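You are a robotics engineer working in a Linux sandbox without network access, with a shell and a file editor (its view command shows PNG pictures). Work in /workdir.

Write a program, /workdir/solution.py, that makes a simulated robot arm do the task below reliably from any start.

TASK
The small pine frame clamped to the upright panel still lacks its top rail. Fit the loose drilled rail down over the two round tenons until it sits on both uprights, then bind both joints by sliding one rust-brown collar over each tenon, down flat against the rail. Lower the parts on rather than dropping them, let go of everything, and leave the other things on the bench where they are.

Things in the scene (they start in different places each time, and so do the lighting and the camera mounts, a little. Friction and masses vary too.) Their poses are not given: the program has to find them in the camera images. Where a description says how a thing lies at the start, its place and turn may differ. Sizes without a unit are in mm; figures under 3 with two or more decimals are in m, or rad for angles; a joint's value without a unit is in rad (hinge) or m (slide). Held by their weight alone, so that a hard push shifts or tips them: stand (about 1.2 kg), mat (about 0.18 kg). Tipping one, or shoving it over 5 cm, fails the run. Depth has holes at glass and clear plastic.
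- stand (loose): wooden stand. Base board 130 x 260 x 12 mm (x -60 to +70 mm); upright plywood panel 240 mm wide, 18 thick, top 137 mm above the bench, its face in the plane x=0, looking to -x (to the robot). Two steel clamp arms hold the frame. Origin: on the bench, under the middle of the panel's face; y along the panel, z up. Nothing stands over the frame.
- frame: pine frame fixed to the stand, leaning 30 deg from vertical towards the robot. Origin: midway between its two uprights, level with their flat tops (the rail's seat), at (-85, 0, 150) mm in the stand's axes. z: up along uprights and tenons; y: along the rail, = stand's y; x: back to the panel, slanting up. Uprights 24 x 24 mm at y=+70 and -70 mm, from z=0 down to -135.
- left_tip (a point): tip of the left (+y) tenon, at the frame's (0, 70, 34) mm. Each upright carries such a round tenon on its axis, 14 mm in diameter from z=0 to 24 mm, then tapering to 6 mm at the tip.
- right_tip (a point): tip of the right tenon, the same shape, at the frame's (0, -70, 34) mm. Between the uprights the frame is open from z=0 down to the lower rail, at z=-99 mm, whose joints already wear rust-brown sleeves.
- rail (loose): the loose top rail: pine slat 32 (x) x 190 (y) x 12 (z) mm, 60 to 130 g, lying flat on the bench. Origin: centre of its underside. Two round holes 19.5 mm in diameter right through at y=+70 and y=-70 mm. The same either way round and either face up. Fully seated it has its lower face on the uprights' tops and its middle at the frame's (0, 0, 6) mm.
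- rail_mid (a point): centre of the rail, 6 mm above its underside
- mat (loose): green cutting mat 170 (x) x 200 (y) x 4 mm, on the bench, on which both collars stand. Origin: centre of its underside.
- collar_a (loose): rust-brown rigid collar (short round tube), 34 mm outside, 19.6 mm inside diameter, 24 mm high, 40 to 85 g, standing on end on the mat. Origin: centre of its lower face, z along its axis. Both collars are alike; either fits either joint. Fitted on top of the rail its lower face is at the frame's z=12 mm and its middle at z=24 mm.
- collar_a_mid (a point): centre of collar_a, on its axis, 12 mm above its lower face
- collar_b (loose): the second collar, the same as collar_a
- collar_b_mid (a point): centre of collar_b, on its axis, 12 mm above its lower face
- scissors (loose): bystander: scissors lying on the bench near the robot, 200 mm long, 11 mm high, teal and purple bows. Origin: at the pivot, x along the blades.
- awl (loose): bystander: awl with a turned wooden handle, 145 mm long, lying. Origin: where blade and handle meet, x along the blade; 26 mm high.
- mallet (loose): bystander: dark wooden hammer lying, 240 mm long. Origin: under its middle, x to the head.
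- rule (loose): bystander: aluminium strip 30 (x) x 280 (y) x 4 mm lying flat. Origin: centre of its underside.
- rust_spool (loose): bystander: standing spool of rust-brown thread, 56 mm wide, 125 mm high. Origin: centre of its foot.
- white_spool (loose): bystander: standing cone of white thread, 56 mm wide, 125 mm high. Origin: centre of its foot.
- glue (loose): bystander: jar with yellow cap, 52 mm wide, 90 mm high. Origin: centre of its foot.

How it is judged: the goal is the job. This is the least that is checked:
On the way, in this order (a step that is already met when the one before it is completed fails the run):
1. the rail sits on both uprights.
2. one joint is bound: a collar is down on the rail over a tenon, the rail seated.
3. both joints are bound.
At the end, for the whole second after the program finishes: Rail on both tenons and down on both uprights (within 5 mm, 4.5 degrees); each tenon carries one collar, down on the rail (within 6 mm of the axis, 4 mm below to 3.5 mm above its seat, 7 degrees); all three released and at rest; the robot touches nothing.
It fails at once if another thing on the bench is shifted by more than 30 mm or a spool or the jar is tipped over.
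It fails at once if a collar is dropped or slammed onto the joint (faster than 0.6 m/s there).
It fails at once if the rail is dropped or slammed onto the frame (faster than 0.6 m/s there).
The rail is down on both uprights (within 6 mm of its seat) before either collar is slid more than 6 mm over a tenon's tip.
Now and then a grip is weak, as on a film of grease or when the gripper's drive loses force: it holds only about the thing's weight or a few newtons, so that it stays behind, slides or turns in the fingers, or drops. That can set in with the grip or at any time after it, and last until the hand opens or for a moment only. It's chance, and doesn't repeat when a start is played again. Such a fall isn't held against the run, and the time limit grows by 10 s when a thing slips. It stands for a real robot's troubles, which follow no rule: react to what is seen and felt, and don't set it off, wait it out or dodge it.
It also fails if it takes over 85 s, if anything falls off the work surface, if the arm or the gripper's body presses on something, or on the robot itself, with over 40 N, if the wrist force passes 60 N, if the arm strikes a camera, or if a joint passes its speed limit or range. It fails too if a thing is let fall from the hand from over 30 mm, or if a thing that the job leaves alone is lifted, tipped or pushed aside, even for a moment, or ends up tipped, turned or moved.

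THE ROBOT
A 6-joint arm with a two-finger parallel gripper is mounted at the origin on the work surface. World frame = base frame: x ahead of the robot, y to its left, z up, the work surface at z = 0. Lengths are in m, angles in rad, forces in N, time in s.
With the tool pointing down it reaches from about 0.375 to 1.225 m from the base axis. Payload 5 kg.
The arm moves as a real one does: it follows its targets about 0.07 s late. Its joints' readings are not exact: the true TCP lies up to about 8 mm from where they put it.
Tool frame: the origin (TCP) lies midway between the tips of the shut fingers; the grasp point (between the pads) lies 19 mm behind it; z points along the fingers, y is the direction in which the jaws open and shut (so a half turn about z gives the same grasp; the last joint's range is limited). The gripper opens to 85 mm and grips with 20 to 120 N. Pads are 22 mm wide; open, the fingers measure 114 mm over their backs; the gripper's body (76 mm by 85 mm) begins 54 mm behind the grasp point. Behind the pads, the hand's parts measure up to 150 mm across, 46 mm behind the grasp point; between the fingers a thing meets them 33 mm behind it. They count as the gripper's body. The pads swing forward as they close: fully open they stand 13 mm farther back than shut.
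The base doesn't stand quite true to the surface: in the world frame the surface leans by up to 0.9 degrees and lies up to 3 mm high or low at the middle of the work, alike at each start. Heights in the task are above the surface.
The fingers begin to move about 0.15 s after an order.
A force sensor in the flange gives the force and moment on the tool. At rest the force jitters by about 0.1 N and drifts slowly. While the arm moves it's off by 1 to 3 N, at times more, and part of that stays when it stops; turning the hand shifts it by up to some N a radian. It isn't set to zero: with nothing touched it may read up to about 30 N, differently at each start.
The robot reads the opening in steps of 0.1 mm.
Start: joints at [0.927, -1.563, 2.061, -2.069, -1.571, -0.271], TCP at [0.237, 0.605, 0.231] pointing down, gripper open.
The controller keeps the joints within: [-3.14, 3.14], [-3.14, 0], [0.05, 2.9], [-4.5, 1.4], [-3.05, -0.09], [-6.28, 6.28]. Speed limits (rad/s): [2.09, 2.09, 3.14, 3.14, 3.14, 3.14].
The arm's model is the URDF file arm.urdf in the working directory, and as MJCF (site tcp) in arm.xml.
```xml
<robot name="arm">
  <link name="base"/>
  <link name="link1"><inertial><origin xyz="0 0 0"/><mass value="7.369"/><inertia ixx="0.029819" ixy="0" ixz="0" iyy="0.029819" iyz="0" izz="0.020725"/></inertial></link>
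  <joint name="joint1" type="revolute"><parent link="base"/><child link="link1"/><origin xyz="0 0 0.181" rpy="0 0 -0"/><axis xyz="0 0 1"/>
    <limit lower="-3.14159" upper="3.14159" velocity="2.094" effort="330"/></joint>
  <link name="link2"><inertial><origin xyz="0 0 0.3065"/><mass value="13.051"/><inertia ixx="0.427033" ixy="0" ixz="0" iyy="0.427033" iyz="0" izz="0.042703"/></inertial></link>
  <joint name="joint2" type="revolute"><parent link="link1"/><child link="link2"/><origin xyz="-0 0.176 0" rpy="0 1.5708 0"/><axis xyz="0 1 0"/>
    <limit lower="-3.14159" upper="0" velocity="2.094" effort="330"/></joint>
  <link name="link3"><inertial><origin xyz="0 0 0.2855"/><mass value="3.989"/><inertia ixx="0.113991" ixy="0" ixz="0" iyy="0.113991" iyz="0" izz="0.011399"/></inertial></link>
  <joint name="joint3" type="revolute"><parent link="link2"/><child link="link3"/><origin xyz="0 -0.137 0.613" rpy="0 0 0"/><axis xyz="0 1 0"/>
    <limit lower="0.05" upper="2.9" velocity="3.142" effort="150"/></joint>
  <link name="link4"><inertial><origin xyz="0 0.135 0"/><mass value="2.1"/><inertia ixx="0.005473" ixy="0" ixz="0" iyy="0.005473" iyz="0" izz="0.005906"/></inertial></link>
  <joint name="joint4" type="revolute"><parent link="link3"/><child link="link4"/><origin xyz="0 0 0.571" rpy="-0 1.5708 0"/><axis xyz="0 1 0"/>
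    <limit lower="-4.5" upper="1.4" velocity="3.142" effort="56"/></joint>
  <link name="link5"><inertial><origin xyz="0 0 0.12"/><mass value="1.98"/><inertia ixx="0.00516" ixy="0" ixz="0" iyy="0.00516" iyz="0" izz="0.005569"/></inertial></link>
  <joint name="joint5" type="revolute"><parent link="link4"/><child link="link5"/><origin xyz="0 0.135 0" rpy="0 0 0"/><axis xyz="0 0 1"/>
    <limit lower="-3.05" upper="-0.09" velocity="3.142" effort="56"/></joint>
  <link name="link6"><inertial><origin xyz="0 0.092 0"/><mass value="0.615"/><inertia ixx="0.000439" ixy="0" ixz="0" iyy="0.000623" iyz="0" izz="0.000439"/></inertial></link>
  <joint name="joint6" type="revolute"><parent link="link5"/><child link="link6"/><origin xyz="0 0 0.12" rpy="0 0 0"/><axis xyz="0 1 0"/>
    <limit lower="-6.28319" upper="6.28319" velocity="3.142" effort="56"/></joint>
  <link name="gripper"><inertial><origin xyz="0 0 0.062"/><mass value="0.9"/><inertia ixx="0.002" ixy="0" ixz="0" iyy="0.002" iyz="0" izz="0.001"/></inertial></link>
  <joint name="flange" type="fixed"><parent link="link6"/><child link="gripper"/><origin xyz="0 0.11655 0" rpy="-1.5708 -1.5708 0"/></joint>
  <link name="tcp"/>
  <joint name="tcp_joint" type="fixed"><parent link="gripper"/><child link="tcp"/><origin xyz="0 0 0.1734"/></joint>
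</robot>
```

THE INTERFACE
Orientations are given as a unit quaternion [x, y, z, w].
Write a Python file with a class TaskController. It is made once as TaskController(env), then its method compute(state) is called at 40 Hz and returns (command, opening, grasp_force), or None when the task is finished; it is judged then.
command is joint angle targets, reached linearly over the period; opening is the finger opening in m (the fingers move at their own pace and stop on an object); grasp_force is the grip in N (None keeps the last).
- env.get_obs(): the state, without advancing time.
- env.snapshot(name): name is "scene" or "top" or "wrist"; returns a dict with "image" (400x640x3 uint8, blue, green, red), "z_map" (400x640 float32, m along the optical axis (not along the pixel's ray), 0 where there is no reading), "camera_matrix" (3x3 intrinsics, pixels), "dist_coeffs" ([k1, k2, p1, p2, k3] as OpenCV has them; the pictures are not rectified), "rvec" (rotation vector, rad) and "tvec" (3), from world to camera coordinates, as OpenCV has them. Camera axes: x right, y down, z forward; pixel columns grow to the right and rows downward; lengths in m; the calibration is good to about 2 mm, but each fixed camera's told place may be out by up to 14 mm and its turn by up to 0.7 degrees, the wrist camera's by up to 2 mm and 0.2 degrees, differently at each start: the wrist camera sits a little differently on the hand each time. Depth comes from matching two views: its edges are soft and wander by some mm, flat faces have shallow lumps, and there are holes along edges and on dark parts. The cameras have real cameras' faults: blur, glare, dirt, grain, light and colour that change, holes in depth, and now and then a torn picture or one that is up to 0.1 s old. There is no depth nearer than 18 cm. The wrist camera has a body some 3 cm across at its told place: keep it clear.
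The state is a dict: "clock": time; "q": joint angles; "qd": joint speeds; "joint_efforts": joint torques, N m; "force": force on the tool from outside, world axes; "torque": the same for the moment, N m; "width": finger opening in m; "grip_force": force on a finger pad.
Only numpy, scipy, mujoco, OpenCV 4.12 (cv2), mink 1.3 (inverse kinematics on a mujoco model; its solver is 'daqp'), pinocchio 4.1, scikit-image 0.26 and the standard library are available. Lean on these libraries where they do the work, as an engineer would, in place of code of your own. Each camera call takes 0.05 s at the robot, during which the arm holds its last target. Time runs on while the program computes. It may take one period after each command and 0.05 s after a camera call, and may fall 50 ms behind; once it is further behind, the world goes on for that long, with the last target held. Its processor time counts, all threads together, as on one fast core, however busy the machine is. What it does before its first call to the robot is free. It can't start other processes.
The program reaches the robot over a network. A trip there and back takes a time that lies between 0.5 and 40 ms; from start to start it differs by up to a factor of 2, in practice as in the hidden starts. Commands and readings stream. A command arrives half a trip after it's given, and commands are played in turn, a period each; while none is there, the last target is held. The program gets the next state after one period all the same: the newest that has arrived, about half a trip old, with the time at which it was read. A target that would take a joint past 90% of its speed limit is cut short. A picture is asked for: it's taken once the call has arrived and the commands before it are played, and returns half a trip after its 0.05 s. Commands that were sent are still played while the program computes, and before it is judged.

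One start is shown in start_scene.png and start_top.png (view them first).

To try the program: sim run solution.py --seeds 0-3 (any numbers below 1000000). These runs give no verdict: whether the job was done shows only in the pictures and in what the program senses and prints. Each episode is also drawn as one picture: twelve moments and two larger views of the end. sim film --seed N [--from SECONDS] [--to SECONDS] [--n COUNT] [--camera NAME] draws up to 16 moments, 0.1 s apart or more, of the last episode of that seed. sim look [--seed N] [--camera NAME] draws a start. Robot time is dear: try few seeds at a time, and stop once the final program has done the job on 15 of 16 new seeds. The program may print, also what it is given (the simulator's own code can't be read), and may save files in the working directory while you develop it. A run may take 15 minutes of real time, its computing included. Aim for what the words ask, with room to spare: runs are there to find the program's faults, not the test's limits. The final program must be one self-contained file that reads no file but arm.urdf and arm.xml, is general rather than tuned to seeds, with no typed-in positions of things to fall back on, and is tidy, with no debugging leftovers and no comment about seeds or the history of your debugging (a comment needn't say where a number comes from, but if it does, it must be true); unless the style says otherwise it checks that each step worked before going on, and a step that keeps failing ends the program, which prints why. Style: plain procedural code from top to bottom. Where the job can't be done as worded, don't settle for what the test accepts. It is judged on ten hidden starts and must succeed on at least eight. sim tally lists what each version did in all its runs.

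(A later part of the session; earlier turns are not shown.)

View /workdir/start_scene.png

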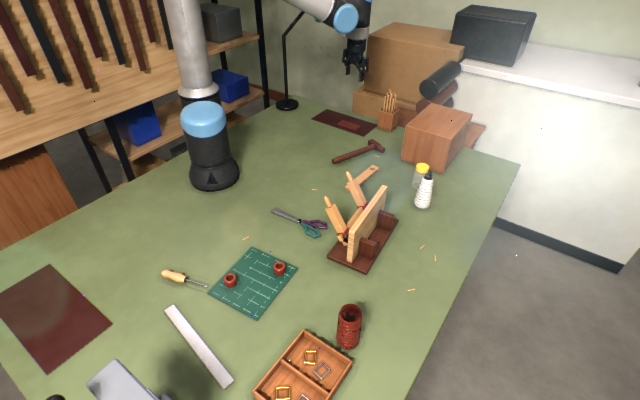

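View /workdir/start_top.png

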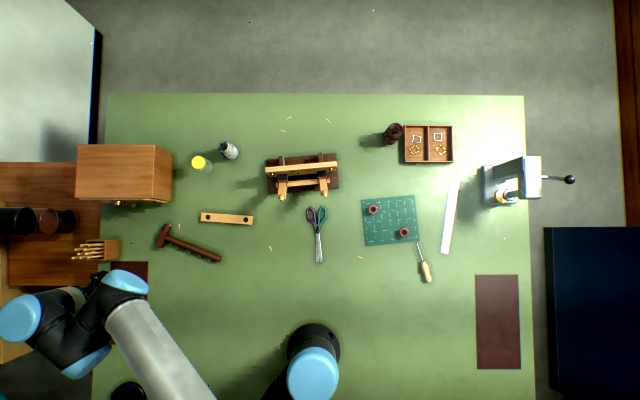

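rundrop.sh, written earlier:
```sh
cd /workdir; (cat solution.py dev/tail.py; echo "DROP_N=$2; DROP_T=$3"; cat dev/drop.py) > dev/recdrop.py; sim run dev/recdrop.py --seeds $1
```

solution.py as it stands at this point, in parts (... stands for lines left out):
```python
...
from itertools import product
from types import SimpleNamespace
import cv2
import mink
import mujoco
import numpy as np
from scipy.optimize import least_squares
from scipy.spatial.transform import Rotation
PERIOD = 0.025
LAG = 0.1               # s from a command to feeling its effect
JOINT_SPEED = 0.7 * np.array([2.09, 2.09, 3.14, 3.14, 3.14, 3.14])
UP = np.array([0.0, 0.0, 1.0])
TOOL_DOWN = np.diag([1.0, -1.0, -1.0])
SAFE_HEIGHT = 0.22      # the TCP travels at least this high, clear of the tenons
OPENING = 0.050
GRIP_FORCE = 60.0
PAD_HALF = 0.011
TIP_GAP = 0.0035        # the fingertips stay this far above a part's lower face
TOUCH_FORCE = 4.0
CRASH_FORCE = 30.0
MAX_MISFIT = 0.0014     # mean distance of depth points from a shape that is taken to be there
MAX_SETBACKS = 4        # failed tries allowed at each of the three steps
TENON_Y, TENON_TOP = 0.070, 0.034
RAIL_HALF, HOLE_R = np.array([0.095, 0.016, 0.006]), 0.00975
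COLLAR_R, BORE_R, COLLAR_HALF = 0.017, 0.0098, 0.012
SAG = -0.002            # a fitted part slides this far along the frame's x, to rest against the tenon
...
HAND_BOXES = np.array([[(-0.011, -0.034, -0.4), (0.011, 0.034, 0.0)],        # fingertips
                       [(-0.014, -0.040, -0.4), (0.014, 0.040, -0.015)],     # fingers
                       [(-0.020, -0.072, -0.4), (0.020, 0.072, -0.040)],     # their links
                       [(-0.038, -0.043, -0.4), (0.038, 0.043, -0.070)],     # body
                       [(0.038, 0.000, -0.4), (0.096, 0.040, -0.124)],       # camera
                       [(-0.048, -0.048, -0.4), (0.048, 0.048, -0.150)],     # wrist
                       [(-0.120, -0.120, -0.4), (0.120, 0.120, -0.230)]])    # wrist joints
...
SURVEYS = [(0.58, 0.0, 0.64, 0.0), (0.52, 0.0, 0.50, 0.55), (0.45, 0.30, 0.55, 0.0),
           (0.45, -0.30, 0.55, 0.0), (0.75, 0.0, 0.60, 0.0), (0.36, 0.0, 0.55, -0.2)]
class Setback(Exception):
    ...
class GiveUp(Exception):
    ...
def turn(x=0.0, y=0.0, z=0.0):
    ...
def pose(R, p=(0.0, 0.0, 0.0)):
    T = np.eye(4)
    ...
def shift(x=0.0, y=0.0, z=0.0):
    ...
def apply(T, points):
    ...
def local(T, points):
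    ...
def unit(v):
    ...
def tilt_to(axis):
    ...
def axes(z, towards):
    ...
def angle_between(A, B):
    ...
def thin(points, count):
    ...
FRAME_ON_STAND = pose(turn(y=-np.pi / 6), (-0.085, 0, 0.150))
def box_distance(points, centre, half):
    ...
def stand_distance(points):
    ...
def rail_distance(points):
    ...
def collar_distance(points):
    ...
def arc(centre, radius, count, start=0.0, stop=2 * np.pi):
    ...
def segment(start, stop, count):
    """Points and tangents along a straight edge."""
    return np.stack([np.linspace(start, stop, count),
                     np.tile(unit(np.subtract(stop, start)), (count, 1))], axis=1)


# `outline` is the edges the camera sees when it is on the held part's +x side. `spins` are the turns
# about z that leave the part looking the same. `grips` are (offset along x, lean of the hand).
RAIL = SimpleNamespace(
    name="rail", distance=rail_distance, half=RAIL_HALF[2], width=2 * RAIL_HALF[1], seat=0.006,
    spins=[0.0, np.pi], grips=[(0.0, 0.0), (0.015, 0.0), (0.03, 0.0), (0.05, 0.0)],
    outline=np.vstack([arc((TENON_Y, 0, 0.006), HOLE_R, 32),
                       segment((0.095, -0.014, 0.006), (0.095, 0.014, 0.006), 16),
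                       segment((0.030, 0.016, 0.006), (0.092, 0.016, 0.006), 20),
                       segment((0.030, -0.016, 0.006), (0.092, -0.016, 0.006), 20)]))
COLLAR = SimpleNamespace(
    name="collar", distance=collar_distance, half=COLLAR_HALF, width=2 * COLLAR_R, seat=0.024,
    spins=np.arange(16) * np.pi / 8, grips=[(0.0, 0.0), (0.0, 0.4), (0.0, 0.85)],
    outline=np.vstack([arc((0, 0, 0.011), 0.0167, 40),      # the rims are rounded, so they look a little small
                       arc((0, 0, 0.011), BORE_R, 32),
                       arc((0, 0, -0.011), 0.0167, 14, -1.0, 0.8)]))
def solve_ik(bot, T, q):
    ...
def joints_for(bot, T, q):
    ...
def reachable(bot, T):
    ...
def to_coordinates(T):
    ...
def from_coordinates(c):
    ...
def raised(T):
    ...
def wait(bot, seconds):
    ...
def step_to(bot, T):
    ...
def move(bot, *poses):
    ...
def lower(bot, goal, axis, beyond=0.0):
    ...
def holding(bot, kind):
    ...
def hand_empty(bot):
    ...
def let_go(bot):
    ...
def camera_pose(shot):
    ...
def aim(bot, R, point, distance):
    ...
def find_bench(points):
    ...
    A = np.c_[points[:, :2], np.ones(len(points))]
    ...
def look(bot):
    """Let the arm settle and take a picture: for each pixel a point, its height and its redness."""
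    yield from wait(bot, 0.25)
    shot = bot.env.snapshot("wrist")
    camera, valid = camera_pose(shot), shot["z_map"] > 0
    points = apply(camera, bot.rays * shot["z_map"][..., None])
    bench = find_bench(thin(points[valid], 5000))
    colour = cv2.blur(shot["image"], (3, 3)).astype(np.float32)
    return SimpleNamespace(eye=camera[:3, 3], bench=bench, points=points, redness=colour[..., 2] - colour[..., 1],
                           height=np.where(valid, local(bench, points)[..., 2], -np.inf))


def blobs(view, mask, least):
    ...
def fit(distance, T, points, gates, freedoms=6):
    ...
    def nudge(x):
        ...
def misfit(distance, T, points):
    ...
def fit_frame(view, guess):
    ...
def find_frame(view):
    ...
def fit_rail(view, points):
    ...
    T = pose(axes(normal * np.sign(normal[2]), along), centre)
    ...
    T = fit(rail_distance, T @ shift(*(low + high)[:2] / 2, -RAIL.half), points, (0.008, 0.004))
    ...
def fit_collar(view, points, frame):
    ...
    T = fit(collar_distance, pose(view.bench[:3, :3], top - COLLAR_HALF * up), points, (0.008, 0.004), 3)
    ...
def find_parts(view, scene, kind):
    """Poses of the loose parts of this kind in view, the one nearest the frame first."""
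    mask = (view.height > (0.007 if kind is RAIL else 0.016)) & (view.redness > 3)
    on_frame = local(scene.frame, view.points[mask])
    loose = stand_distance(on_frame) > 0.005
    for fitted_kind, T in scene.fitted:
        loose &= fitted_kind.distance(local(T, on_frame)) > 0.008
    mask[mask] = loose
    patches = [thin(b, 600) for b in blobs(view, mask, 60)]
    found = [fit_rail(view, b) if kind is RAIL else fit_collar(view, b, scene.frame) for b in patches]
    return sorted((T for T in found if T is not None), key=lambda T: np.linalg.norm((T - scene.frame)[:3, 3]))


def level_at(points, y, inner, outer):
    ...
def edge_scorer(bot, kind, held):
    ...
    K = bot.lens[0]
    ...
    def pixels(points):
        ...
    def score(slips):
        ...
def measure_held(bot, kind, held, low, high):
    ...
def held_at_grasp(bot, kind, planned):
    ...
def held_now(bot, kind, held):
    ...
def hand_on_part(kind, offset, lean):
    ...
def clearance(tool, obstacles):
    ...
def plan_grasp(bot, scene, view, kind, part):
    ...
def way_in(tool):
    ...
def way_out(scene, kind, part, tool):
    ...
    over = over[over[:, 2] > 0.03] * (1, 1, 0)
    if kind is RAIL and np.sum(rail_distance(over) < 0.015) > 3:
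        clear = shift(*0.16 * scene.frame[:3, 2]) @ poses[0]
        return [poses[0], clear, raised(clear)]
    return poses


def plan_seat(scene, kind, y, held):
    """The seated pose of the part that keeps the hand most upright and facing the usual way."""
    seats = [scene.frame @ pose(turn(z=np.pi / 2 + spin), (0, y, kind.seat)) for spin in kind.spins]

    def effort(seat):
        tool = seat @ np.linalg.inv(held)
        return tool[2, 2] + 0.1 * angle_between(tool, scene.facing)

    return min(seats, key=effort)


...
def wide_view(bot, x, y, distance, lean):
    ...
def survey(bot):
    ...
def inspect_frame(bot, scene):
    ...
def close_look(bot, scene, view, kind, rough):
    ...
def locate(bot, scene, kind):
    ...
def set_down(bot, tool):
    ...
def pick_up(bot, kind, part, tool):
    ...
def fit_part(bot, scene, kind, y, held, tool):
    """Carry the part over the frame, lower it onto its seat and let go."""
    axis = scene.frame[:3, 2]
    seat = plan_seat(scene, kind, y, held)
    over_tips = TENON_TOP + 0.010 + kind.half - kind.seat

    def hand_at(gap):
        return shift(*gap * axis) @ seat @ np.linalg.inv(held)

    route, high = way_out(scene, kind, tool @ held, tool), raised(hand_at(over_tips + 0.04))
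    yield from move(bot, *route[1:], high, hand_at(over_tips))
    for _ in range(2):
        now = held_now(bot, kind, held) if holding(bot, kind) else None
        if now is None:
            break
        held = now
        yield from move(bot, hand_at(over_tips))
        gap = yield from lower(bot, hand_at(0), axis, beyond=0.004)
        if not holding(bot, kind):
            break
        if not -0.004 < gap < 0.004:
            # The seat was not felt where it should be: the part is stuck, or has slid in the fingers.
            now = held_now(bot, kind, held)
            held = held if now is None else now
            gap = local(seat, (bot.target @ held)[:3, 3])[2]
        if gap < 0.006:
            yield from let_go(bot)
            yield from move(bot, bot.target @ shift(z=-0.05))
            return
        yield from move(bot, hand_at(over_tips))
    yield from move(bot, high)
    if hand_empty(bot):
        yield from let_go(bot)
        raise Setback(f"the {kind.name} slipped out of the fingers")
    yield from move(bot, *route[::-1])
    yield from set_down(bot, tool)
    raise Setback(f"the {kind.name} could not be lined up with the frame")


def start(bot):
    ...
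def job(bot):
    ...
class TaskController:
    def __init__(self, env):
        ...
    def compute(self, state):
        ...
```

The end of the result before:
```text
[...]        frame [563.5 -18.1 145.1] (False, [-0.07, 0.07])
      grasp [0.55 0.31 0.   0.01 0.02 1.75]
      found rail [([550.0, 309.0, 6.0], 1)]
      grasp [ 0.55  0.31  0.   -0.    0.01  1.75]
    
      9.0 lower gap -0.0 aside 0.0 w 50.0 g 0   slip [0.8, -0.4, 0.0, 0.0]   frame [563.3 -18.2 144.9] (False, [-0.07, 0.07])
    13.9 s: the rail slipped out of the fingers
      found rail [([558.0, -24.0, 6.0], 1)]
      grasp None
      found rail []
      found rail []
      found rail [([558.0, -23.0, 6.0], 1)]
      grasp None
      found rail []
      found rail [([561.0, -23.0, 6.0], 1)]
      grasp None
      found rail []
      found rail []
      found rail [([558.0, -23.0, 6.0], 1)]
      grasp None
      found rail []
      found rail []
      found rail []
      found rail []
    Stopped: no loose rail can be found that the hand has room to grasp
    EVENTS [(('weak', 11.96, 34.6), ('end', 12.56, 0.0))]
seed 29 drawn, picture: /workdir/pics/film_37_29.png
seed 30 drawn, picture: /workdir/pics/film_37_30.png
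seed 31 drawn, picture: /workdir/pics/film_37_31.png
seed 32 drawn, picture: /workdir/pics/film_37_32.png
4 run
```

```bash
cd /workdir; python3 -m dev.trace data/r_223531656139.pkl 25 32; sim film --seed 29 --from 26.5 --to 31 --n 12; python3 - <<'E'
import pickle,glob,numpy as np
for f in sorted(glob.glob('data/r_22*')):
    L=pickle.load(open(f,'rb')); st=L['st']; c=L['cmd']
    closed=False; t0=None; w=None
    for x,k in zip(st,c):
        if k is None: break
        if k[1]==0 and not closed: t0=x['clock']; firm=False; w=None
        closed=k[1]==0
        if closed:
            if x['grip_force']>50 and x['width']>.025: 
                if w is not None and firm: print(f[-12:],'  recovered after',round(x['clock']-w,2)); w=None
                firm=True
            elif firm and w is None and x['grip_force']<35 and .028<x['width']<.033: w=x['clock']; print(f[-12:],'weak at',round(w-t0,2),'w',round(x['width']*1e3,1))
            elif w is not None and x['width']<.025: print(f[-12:],'  lost after',round(x['clock']-w,2)); w=None; firm=False
E
```

View /workdir/t.png

```text
picture: /workdir/pics/part_1_29.png
21955383.pkl weak at 1.3 w 32.0
22426689.pkl weak at 0.6 w 32.0
22426716.pkl weak at 1.95 w 31.4
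22426716.pkl   recovered after 0.15
01931955.pkl weak at 0.67 w 31.8
01931955.pkl   lost after 0.25
01931955.pkl weak at 0.68 w 31.4
01931955.pkl weak at 0.6 w 32.1
01931955.pkl   lost after 0.43
06832816.pkl weak at 0.68 w 32.6
06832816.pkl   lost after 0.3
06832946.pkl weak at 0.8 w 32.4
06832946.pkl   lost after 0.23
06833121.pkl weak at 3.21 w 31.1
06833121.pkl   lost after 0.05
06901721.pkl weak at 0.68 w 31.8
06901721.pkl   lost after 0.22
06901721.pkl weak at 0.68 w 31.7
06901721.pkl   lost after 0.25
50787342.pkl weak at 2.52 w 31.1
50787342.pkl   lost after 0.05
50787342.pkl weak at 0.68 w 32.4
50787342.pkl   lost after 0.3
50787884.pkl weak at 2.88 w 31.2
50787884.pkl weak at 2.78 w 31.1
50787884.pkl   lost after 0.05
50873503.pkl weak at 2.76 w 31.1
50873503.pkl   lost after 0.05
50904463.pkl weak at 2.53 w 31.1
50904463.pkl   lost after 0.05
02244573.pkl weak at 2.45 w 31.1
02244573.pkl   recovered after 0.12
06777989.pkl weak at 0.67 w 31.2
06777989.pkl weak at 2.85 w 32.4
06777989.pkl   lost after 0.33
06810123.pkl weak at 1.97 w 32.7
06810123.pkl   lost after 0.33
06826196.pkl weak at 0.68 w 31.5
06826196.pkl weak at 2.82 w 32.4
06826196.pkl   lost after 0.38
06861966.pkl weak at 2.5 w 32.6
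06861966.pkl   lost after 0.32
31656139.pkl weak at 0.55 w 30.9
31656139.pkl   lost after 0.4
31656139.pkl weak at 2.85 w 32.4
31656139.pkl   lost after 0.4
31656139.pkl weak at 1.28 w 31.4
31656139.pkl   lost after 0.2
31662244.pkl weak at 2.85 w 32.7
31662244.pkl   lost after 0.38
31912387.pkl weak at 2.7 w 32.4
31912387.pkl   lost after 0.33
32069696.pkl weak at 2.72 w 32.4
32069696.pkl   lost after 0.33
```

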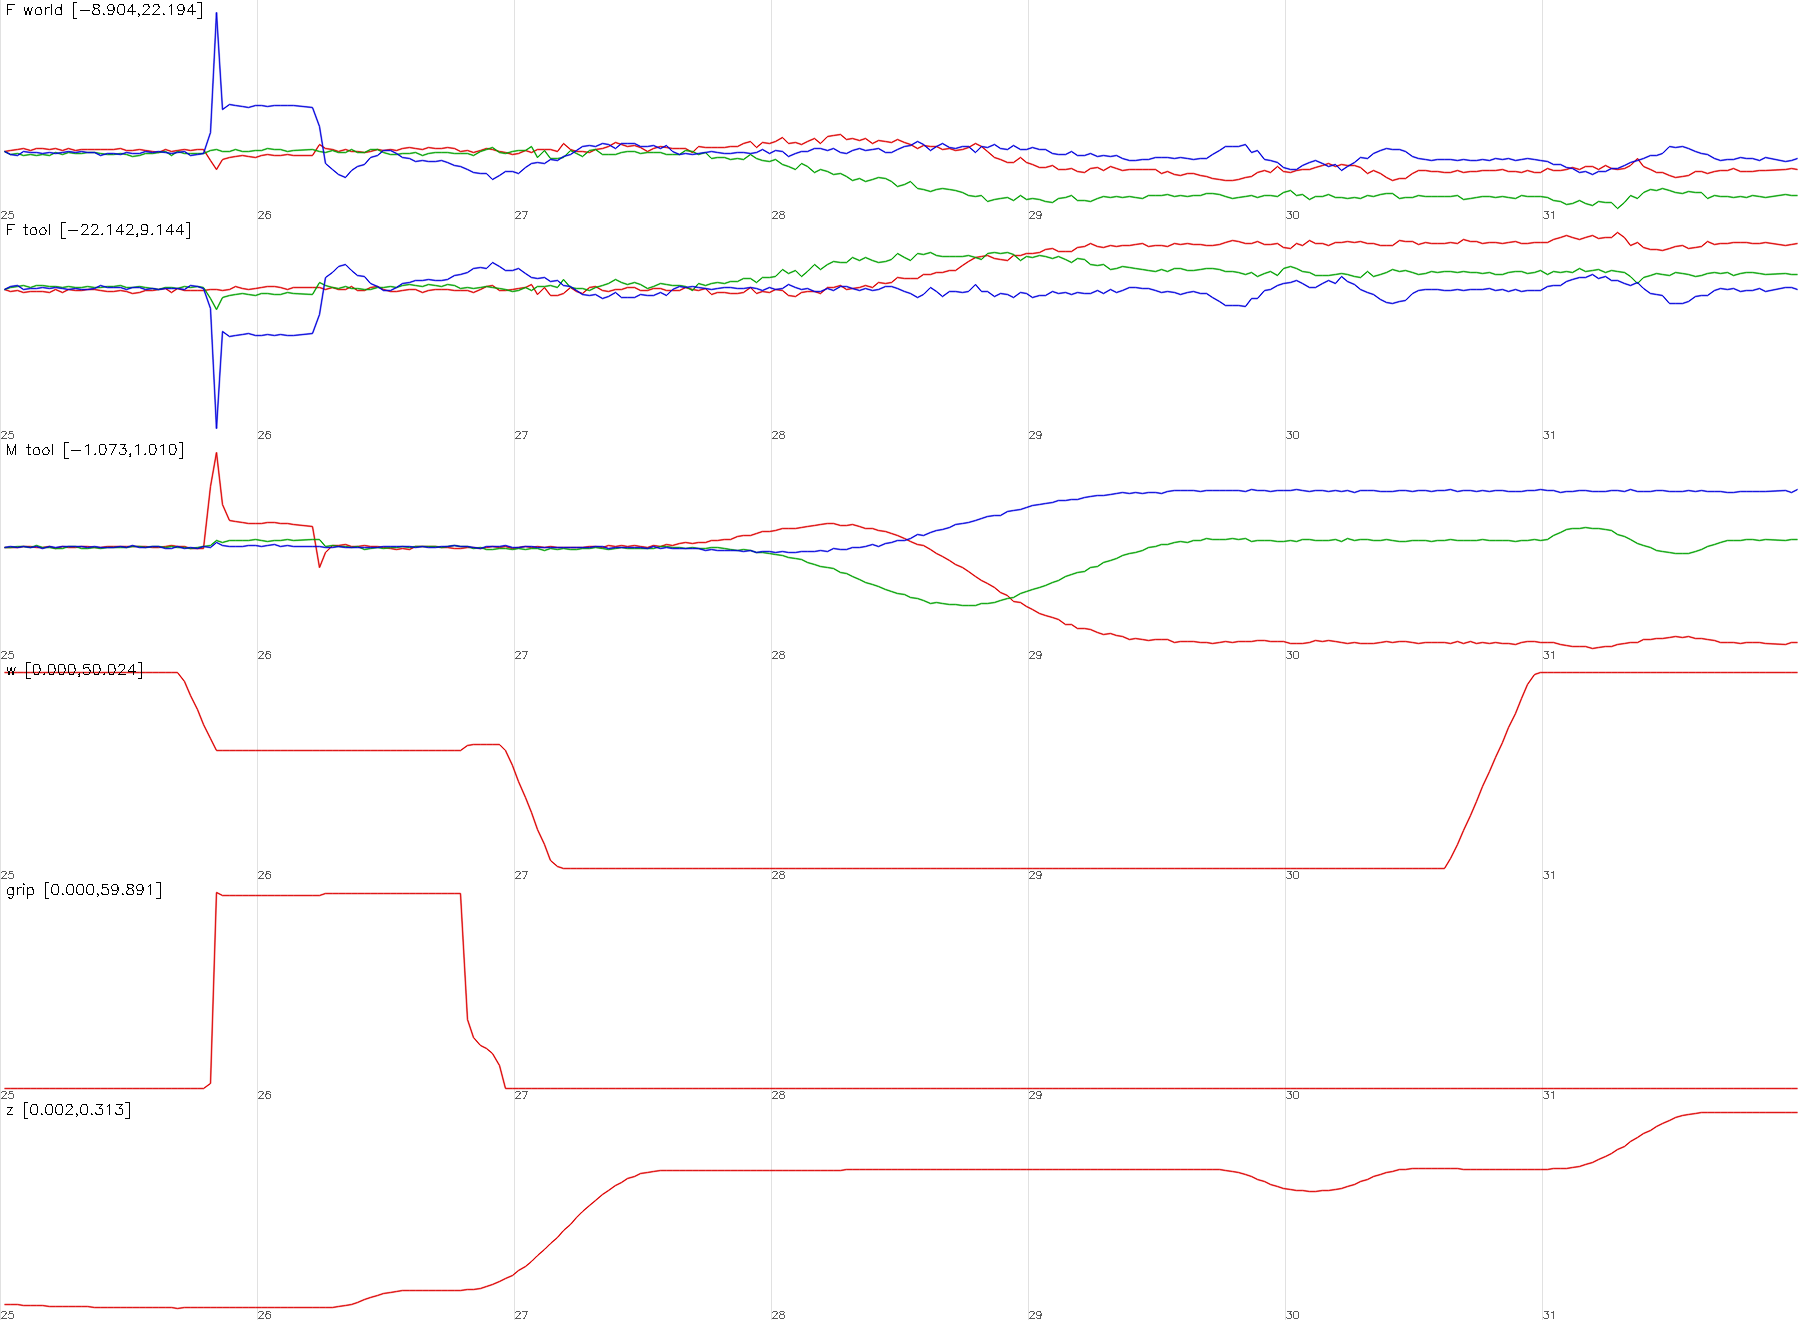

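```bash
cd /workdir; cat > dev/off3.py <<'E'
from dev.off import *
from dev.util import col
import sys
S=pickle.load(open(sys.argv[1],'rb'))['shots']; b=mkbot(S[0],S[0]['st']['q']); v=view(b,S[1]); fr=s.find_frame(v)
sc=NS(frame=fr,fitted=[],tall=s.thin(v.points[v.height>.045],8000),facing=fr[:3,:3]@s.turn(z=-np.pi/2)@s.TOOL_DOWN)
i=[k for k,x in enumerate(S) if x['by'][1]=='inspect_frame'][int(sys.argv[2])]; rows=[]
for x in S[i:i+3]:
    v=view(b,x); b.q=x['st']['q']
    P=s.find_parts(v,sc,s.RAIL); print([(T[:3,3],T[:3,0],T[:3,2]) for T in P],[None if g is None else s.to_coordinates(g[1]) for g in (s.plan_grasp(b,sc,v,s.RAIL,T) for T in P)])
    h=v.height.copy(); h[np.isinf(h)]=np.nan; m=h.copy(); m[~((v.height>.007)&(v.redness>3))]=np.nan
    rows.append(np.hstack([x['image'],col(h,-.005,.04),col(m,-.005,.04)]))
cv2.imwrite('m.png',np.vstack(rows))
E
python3 -m dev.off3 data/r_223531656139.pkl 2
```

View /workdir/m.png

```text
[] []
[] []
[] []
```

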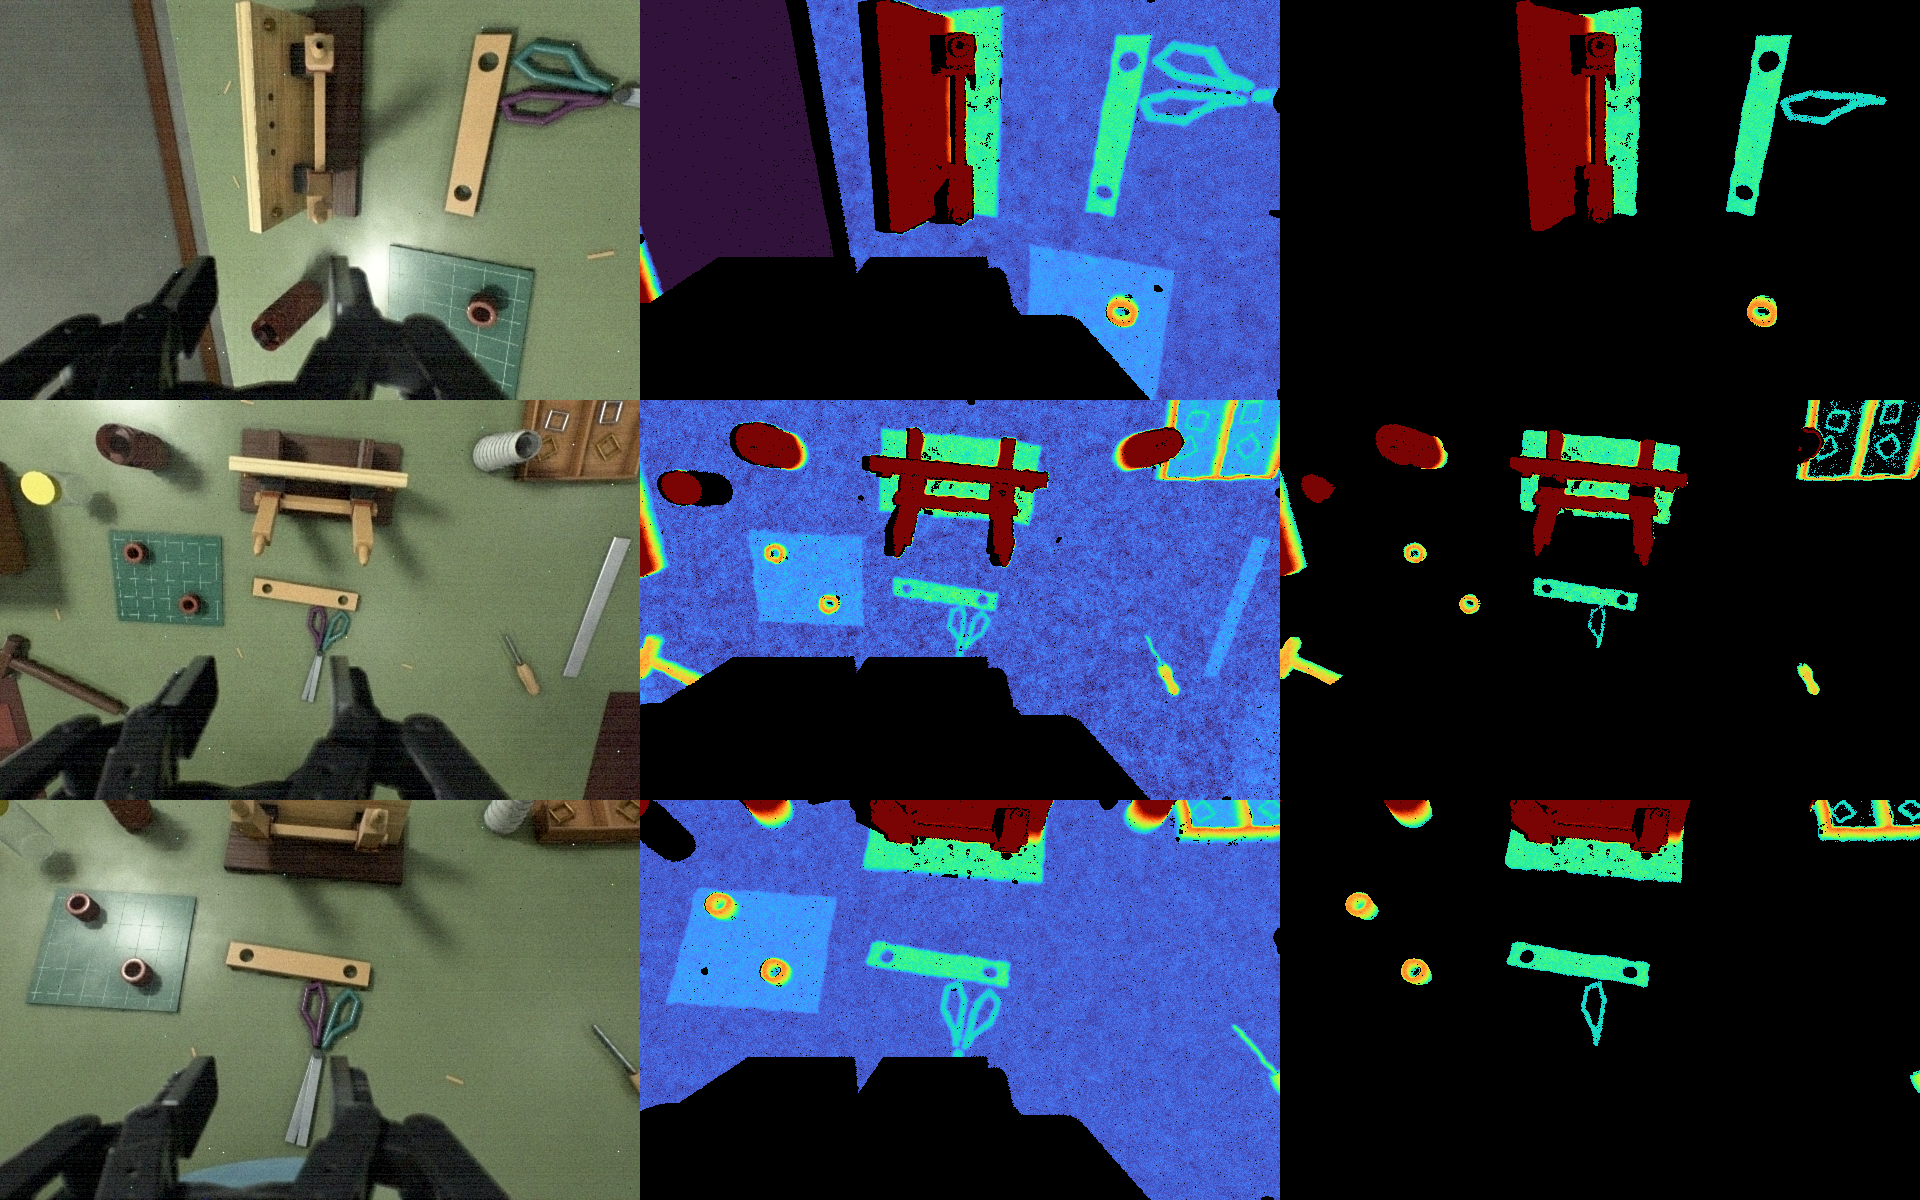

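```bash
cd /workdir; python3 - <<'E'
s=open('/workdir/solution.py').read()
def rep(a,b):
    global s
    assert s.count(a)==1,(s.count(a),a); s=s.replace(a,b)
rep("grips=[(0.0, 0.0), (0.015, 0.0), (0.03, 0.0), (0.05, 0.0)],","grips=[(0.0, 0.0), (0.015, 0.0), (0.03, 0.0), (0.05, 0.0), (0.075, 0.3), (0.075, 0.6)],")
rep('''    colour = cv2.blur(shot["image"], (3, 3)).astype(np.float32)
    return SimpleNamespace(eye=camera[:3, 3], bench=bench, points=points, redness=colour[..., 2] - colour[..., 1],
                           height''','''    return SimpleNamespace(eye=camera[:3, 3], bench=bench, points=points, colour=cv2.blur(shot["image"], (3, 3)),
                           height''')
rep("its height and its redness","its height and its colour")
rep('''    mask = (view.height > (0.007 if kind is RAIL else 0.016)) & (view.redness > 3)
''','''    blue, green, red = cv2.split(view.colour.astype(np.int16))
    if kind is RAIL:
        mask = (view.height > 0.007) & (red > green + 3) & (green > blue)
    else:
        mask = (view.height > 0.016) & (red > green + 3)
''')
rep('''def plan_seat(scene, kind, y, held):
    """The seated pose of the part that keeps the hand most upright and facing the usual way."""
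''','''def plan_seat(scene, kind, y, held, grasp):
    """The seated pose of the part that keeps the hand most upright.

    With a collar the hand faces as it did when it measured the frame. The rail is not swung round.
    """
    facing = grasp if kind is RAIL else scene.facing
''')
rep('''        return tool[2, 2] + 0.1 * angle_between(tool, scene.facing)''','''        return tool[2, 2] + 0.1 * angle_between(tool, facing)''')
rep("plan_seat(scene, kind, y, held)\n","plan_seat(scene, kind, y, held, tool)\n")
open('/workdir/solution.py','w').write(s)
E
sed -i 's/m\[~((v.height>.007)&(v.redness>3))\]=np.nan/c=v.colour.astype(int); m[~((v.height>.007)\&(c[...,2]>c[...,1]+3)\&(c[...,1]>c[...,0]))]=np.nan/' dev/off3.py
python3 -m dev.off3 data/r_223531656139.pkl 2; for f in 223531662244 223531912387 223532069696; do python3 -m dev.off3 data/r_$f.pkl 1; done;  bash dev/rundrop.sh 30-32 "[1]" "(1.3,1.45)"
```

```text
[(array([0.476, 0.028, 0.004]), array([-0.164, -0.986, -0.001]), array([ 0.014, -0.003,  1.   ]))] [array([ 0.476,  0.028,  0.001,  0.003,  0.014, -1.735])]
[(array([0.474, 0.028, 0.006]), array([-0.168, -0.986, -0.   ]), array([ 0.016, -0.003,  1.   ]))] [array([ 0.474,  0.028,  0.003,  0.003,  0.016, -1.74 ])]
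[(array([0.477, 0.029, 0.003]), array([-0.157, -0.988, -0.01 ]), array([ 0.014, -0.013,  1.   ]))] [array([0.479, 0.044, 0.   , 0.013, 0.014, 1.414])]
[(array([ 0.513, -0.002, -0.002]), array([0.145, 0.989, 0.006]), array([ 0.018, -0.008,  1.   ]))] [array([ 0.502, -0.076, -0.001,  0.305, -0.026, -1.719])]
[(array([ 0.512, -0.002,  0.   ]), array([0.138, 0.99 , 0.005]), array([ 0.018, -0.008,  1.   ]))] [array([ 0.502, -0.076,  0.001,  0.305, -0.024, -1.712])]
[] []
[(array([ 0.511, -0.01 ,  0.001]), array([0.2  , 0.98 , 0.005]), array([ 0.017, -0.008,  1.   ]))] [array([ 0.496, -0.084,  0.002,  0.302, -0.044, -1.775])]
[(array([ 0.511, -0.01 ,  0.004]), array([0.204, 0.979, 0.004]), array([ 0.017, -0.007,  1.   ]))] [array([ 0.496, -0.085,  0.007,  0.594, -0.108, -1.782])]
[] []
[(array([ 0.558, -0.024,  0.001]), array([0.131, 0.991, 0.004]), array([ 0.018, -0.006,  1.   ]))] [None]
[] []
[] []
seed 30: ran (47.72 s, 0.12 s of it while the program computed)
  peaks (forces smoothed over 0.04 s; joint_speed as a share of its limit): {'wrist_N': 9.38, 'joint_speed': 0.71}
  printed:
    LOG data/r_223706514362.pkl
    DROP grip 1 after 1.38
      found rail [([443.0, 334.0, 6.0], 1)]
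      found collar [([573.0, -202.0, 15.0], 1), ([462.0, -287.0, 15.0], 1)]
       frame [570.    7.4 141.5] (False, [-0.07, 0.07])
      grasp [0.44 0.33 0.   0.01 0.01 1.93]
      found rail [([445.0, 328.0, 6.0], 1)]
      grasp [0.44 0.33 0.   0.   0.02 1.94]
    
      8.8 lower gap -0.0 aside 0.0 w 50.0 g 0   slip [0.6, -0.6, 0.0, 0.0]   frame [570.2   7.3 141.6] (False, [-0.07, 0.07])
    13.7 s: the rail slipped out of the fingers
      found rail [([515.0, -13.0, 6.0], 1)]
      grasp [ 0.51 -0.01 -0.    0.01  0.02  2.21]
      found rail [([514.0, -13.0, 6.0], 1)]
      grasp [ 0.51 -0.01 -0.    0.01  0.02  2.21]
    
      17.7 lower gap -0.0 aside 0.0 w 50.0 g 0   slip [1.1, -0.6, 0.0, 0.0]   slip [0.4, 0.0, -0.8, 0.5]
      23.0 lower gap 1.6 aside 0.6 w 30.3 g 60   frame [570.8   7.1 141.9] (True, [-0.07, 0.07])
    24.9 s: rail fitted
      grasp [ 0.57 -0.2  -0.    0.01  0.01  1.72]
      found collar [([572.0, -199.0, 16.0], 1), ([460.0, -285.0, 16.0], 1)]
      grasp [ 0.57 -0.2  -0.    0.01  0.02  1.76]
    
      29.0 lower gap -0.0 aside 0.0 w 50.0 g 0   slip [-1.6, -0.8, 0.0, 0.0]   slip [0.1, 0.0, 0.0, 0.0]
      33.6 lower gap 0.4 aside 0.6 w 32.6 g 60   frame [571.    7.2 141.6] (True, [0.07])
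    35.4 s: collar fitted
      grasp [ 0.46 -0.29 -0.    0.01  0.01  1.72]
      found collar [([462.0, -283.0, 16.0], 1)]
      grasp [ 0.46 -0.28 -0.    0.01  0.02  1.75]
    
      39.6 lower gap -0.0 aside 0.0 w 50.0 g 0   slip [-1.2, -0.8, 0.0, 0.0]   slip [-0.0, 0.0, 0.0, 0.0]
      44.4 lower gap 0.7 aside 0.6 w 32.6 g 60   frame [571.2   6.7 141.7] (True, [])
    46.4 s: collar fitted
    Done: the rail is seated and both joints are bound.
    EVENTS [(('weak', 11.78, 34.6), ('end', 12.33, 0.0))]
seed 31: ran (57.04 s, 0.06 s of it while the program computed)
  peaks (forces smoothed over 0.04 s; joint_speed as a share of its limit): {'wrist_N': 10.57, 'joint_speed': 0.71}
  printed:
    LOG data/r_223706402747.pkl
    DROP grip 1 after 1.37
      found rail [([465.0, -326.0, 6.0], 1)]
      found collar [([412.0, 287.0, 15.0], 1), ([515.0, 365.0, 14.0], 1)]
       frame [529.9   7.1 144.8] (False, [-0.07, 0.07])
      grasp [ 0.46 -0.33  0.   -0.    0.01 -1.27]
      found rail [([463.0, -321.0, 6.0], 1)]
      grasp [ 0.46 -0.32 -0.    0.01  0.02 -1.26]
    
      8.0 lower gap -0.0 aside 0.0 w 50.0 g 0   slip [-0.8, 1.6, 0.0, 0.0]
      10.8 lower gap -0.3 aside 0.6 w 31.2 g 2412.2 s: the grip on the rail went weak
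      grasp [ 0.46 -0.32 -0.    0.01  0.02 -1.26]
      found rail [([461.0, -322.0, 6.0], 1)]
      grasp [ 0.46 -0.32 -0.    0.01  0.02 -1.26]
    
      15.6 lower gap -0.0 aside 0.0 w 50.0 g 0   slip [-1.1, 1.6, 0.0, 0.0]   frame [529.9   7.  144.7] (False, [-0.07, 0.07])
    20.5 s: the rail slipped out of the fingers
      found rail [([507.0, -3.0, 6.0], 1)]
      grasp [ 0.5  -0.08  0.    0.6  -0.07 -1.72]
      found rail [([507.0, -3.0, 6.0], 1)]
      grasp [ 0.5  -0.08  0.01  0.6  -0.07 -1.72]
    
      24.9 lower gap -0.0 aside 0.0 w 50.0 g 0   slip [-1.5, 1.9, 0.0, 0.0]   slip [7.5, 0.0, 7.8, 6.9]
      30.4 lower gap 0.5 aside 0.6 w 28.4 g 61   frame [529.8   7.5 144.9] (True, [-0.07, 0.07])
    32.9 s: rail fitted
      grasp [ 0.41  0.29  0.01  0.    0.02 -1.75]
      found collar [([411.0, 288.0, 16.0], 1), ([512.0, 366.0, 16.0], 1)]
      grasp [ 0.41  0.29  0.01  0.01  0.01 -1.73]
    
      37.2 lower gap -0.0 aside 0.0 w 50.0 g 0   slip [-0.9, 1.5, 0.0, 0.0]   slip [0.6, 0.0, -0.5, 0.6]
      42.5 lower gap 0.1 aside 0.6 w 31.2 g 60   frame [530.1   7.3 145.2] (True, [0.07])
    44.4 s: collar fitted
      grasp [ 0.52  0.37  0.01  0.    0.02 -1.75]
      found collar [([513.0, 365.0, 16.0], 1)]
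      grasp [ 0.51  0.37  0.01  0.    0.01 -1.73]
    
      49.0 lower gap -0.0 aside 0.0 w 50.0 g 0   slip [-0.2, 1.5, 0.0, 0.0]   slip [-0.0, 0.0, 0.0, 0.0]
      53.9 lower gap 0.4 aside 0.6 w 31.2 g 60   frame [530.4   6.6 145.4] (True, [])
    55.6 s: collar fitted
    Done: the rail is seated and both joints are bound.
    EVENTS [(('weak', 8.53, 31.1), ('end', 10.78, 31.2)), (('weak', 18.56, 34.6), ('end', 19.08, 0.0))]
seed 32: ran (51.75 s, 0.1 s of it while the program computed)
  peaks (forces smoothed over 0.04 s; joint_speed as a share of its limit): {'wrist_N': 9.13, 'joint_speed': 0.71}
  printed:
    LOG data/r_223706388957.pkl
    DROP grip 1 after 1.43
      found rail [([551.0, 311.0, 6.0], 1)]
      found collar [([547.0, -249.0, 15.0], 1), ([478.0, -345.0, 15.0], 1)]
       frame [563.1 -18.4 144.9] (False, [-0.07, 0.07])
      grasp [0.55 0.31 0.   0.01 0.02 1.75]
      found rail [([551.0, 309.0, 6.0], 1)]
      grasp [0.55 0.31 0.   0.   0.01 1.76]
    
      9.0 lower gap -0.0 aside 0.0 w 50.0 g 0   slip [0.8, -0.3, 0.0, 0.0]   frame [563.2 -18.2 144.8] (False, [-0.07, 0.07])
    13.9 s: the rail slipped out of the fingers
      found rail [([551.0, 2.0, 6.0], 1)]
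      grasp [ 0.55  0.08  0.   -0.29  0.01  1.59]
      found rail []
      found rail []
      found rail [([551.0, 1.0, 6.0], 1)]
      grasp [ 0.55  0.08  0.   -0.29  0.01  1.59]
    
      21.0 lower gap -0.0 aside 0.0 w 50.0 g 0   slip [-3.9, -1.4, 0.0, 0.0]   slip [-0.0, 0.0, 0.0, 0.0]
      26.5 lower gap -1.1 aside 0.7 w 30.0 g 60   frame [563.8 -18.1 145.2] (True, [-0.07, 0.07])
    28.8 s: rail fitted
      grasp [ 0.55 -0.25  0.    0.01  0.02  1.64]
      found collar [([547.0, -248.0, 16.0], 1), ([477.0, -343.0, 16.0], 1)]
      grasp [ 0.55 -0.25  0.    0.01  0.02  1.65]
    
      32.9 lower gap -0.0 aside 0.0 w 50.0 g 0   slip [0.9, -0.7, 0.0, 0.0]   slip [-0.0, 0.0, 0.0, 0.0]
      37.5 lower gap 0.1 aside 0.6 w 31.2 g 60   frame [564.  -17.3 145.1] (True, [0.07])
    39.3 s: collar fitted
      grasp [ 0.48 -0.34  0.    0.01  0.02  1.64]
      found collar [([478.0, -342.0, 15.0], 1)]
      grasp [ 0.48 -0.34  0.    0.01  0.02  1.64]
    
      43.5 lower gap -0.0 aside 0.0 w 50.0 g 0   slip [1.0, -0.7, 0.0, 0.0]   slip [-0.0, 0.0, 0.0, 0.0]
      48.5 lower gap 0.6 aside 0.6 w 31.2 g 60   frame [564.1 -18.  145.3] (True, [])
    50.4 s: collar fitted
    Done: the rail is seated and both joints are bound.
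    EVENTS [(('weak', 11.98, 34.6), ('end', 12.56, 0.0))]
seed 30 drawn, picture: /workdir/pics/film_40_30.png
seed 31 drawn, picture: /workdir/pics/film_40_31.png
seed 32 drawn, picture: /workdir/pics/film_40_32.png
3 run
```

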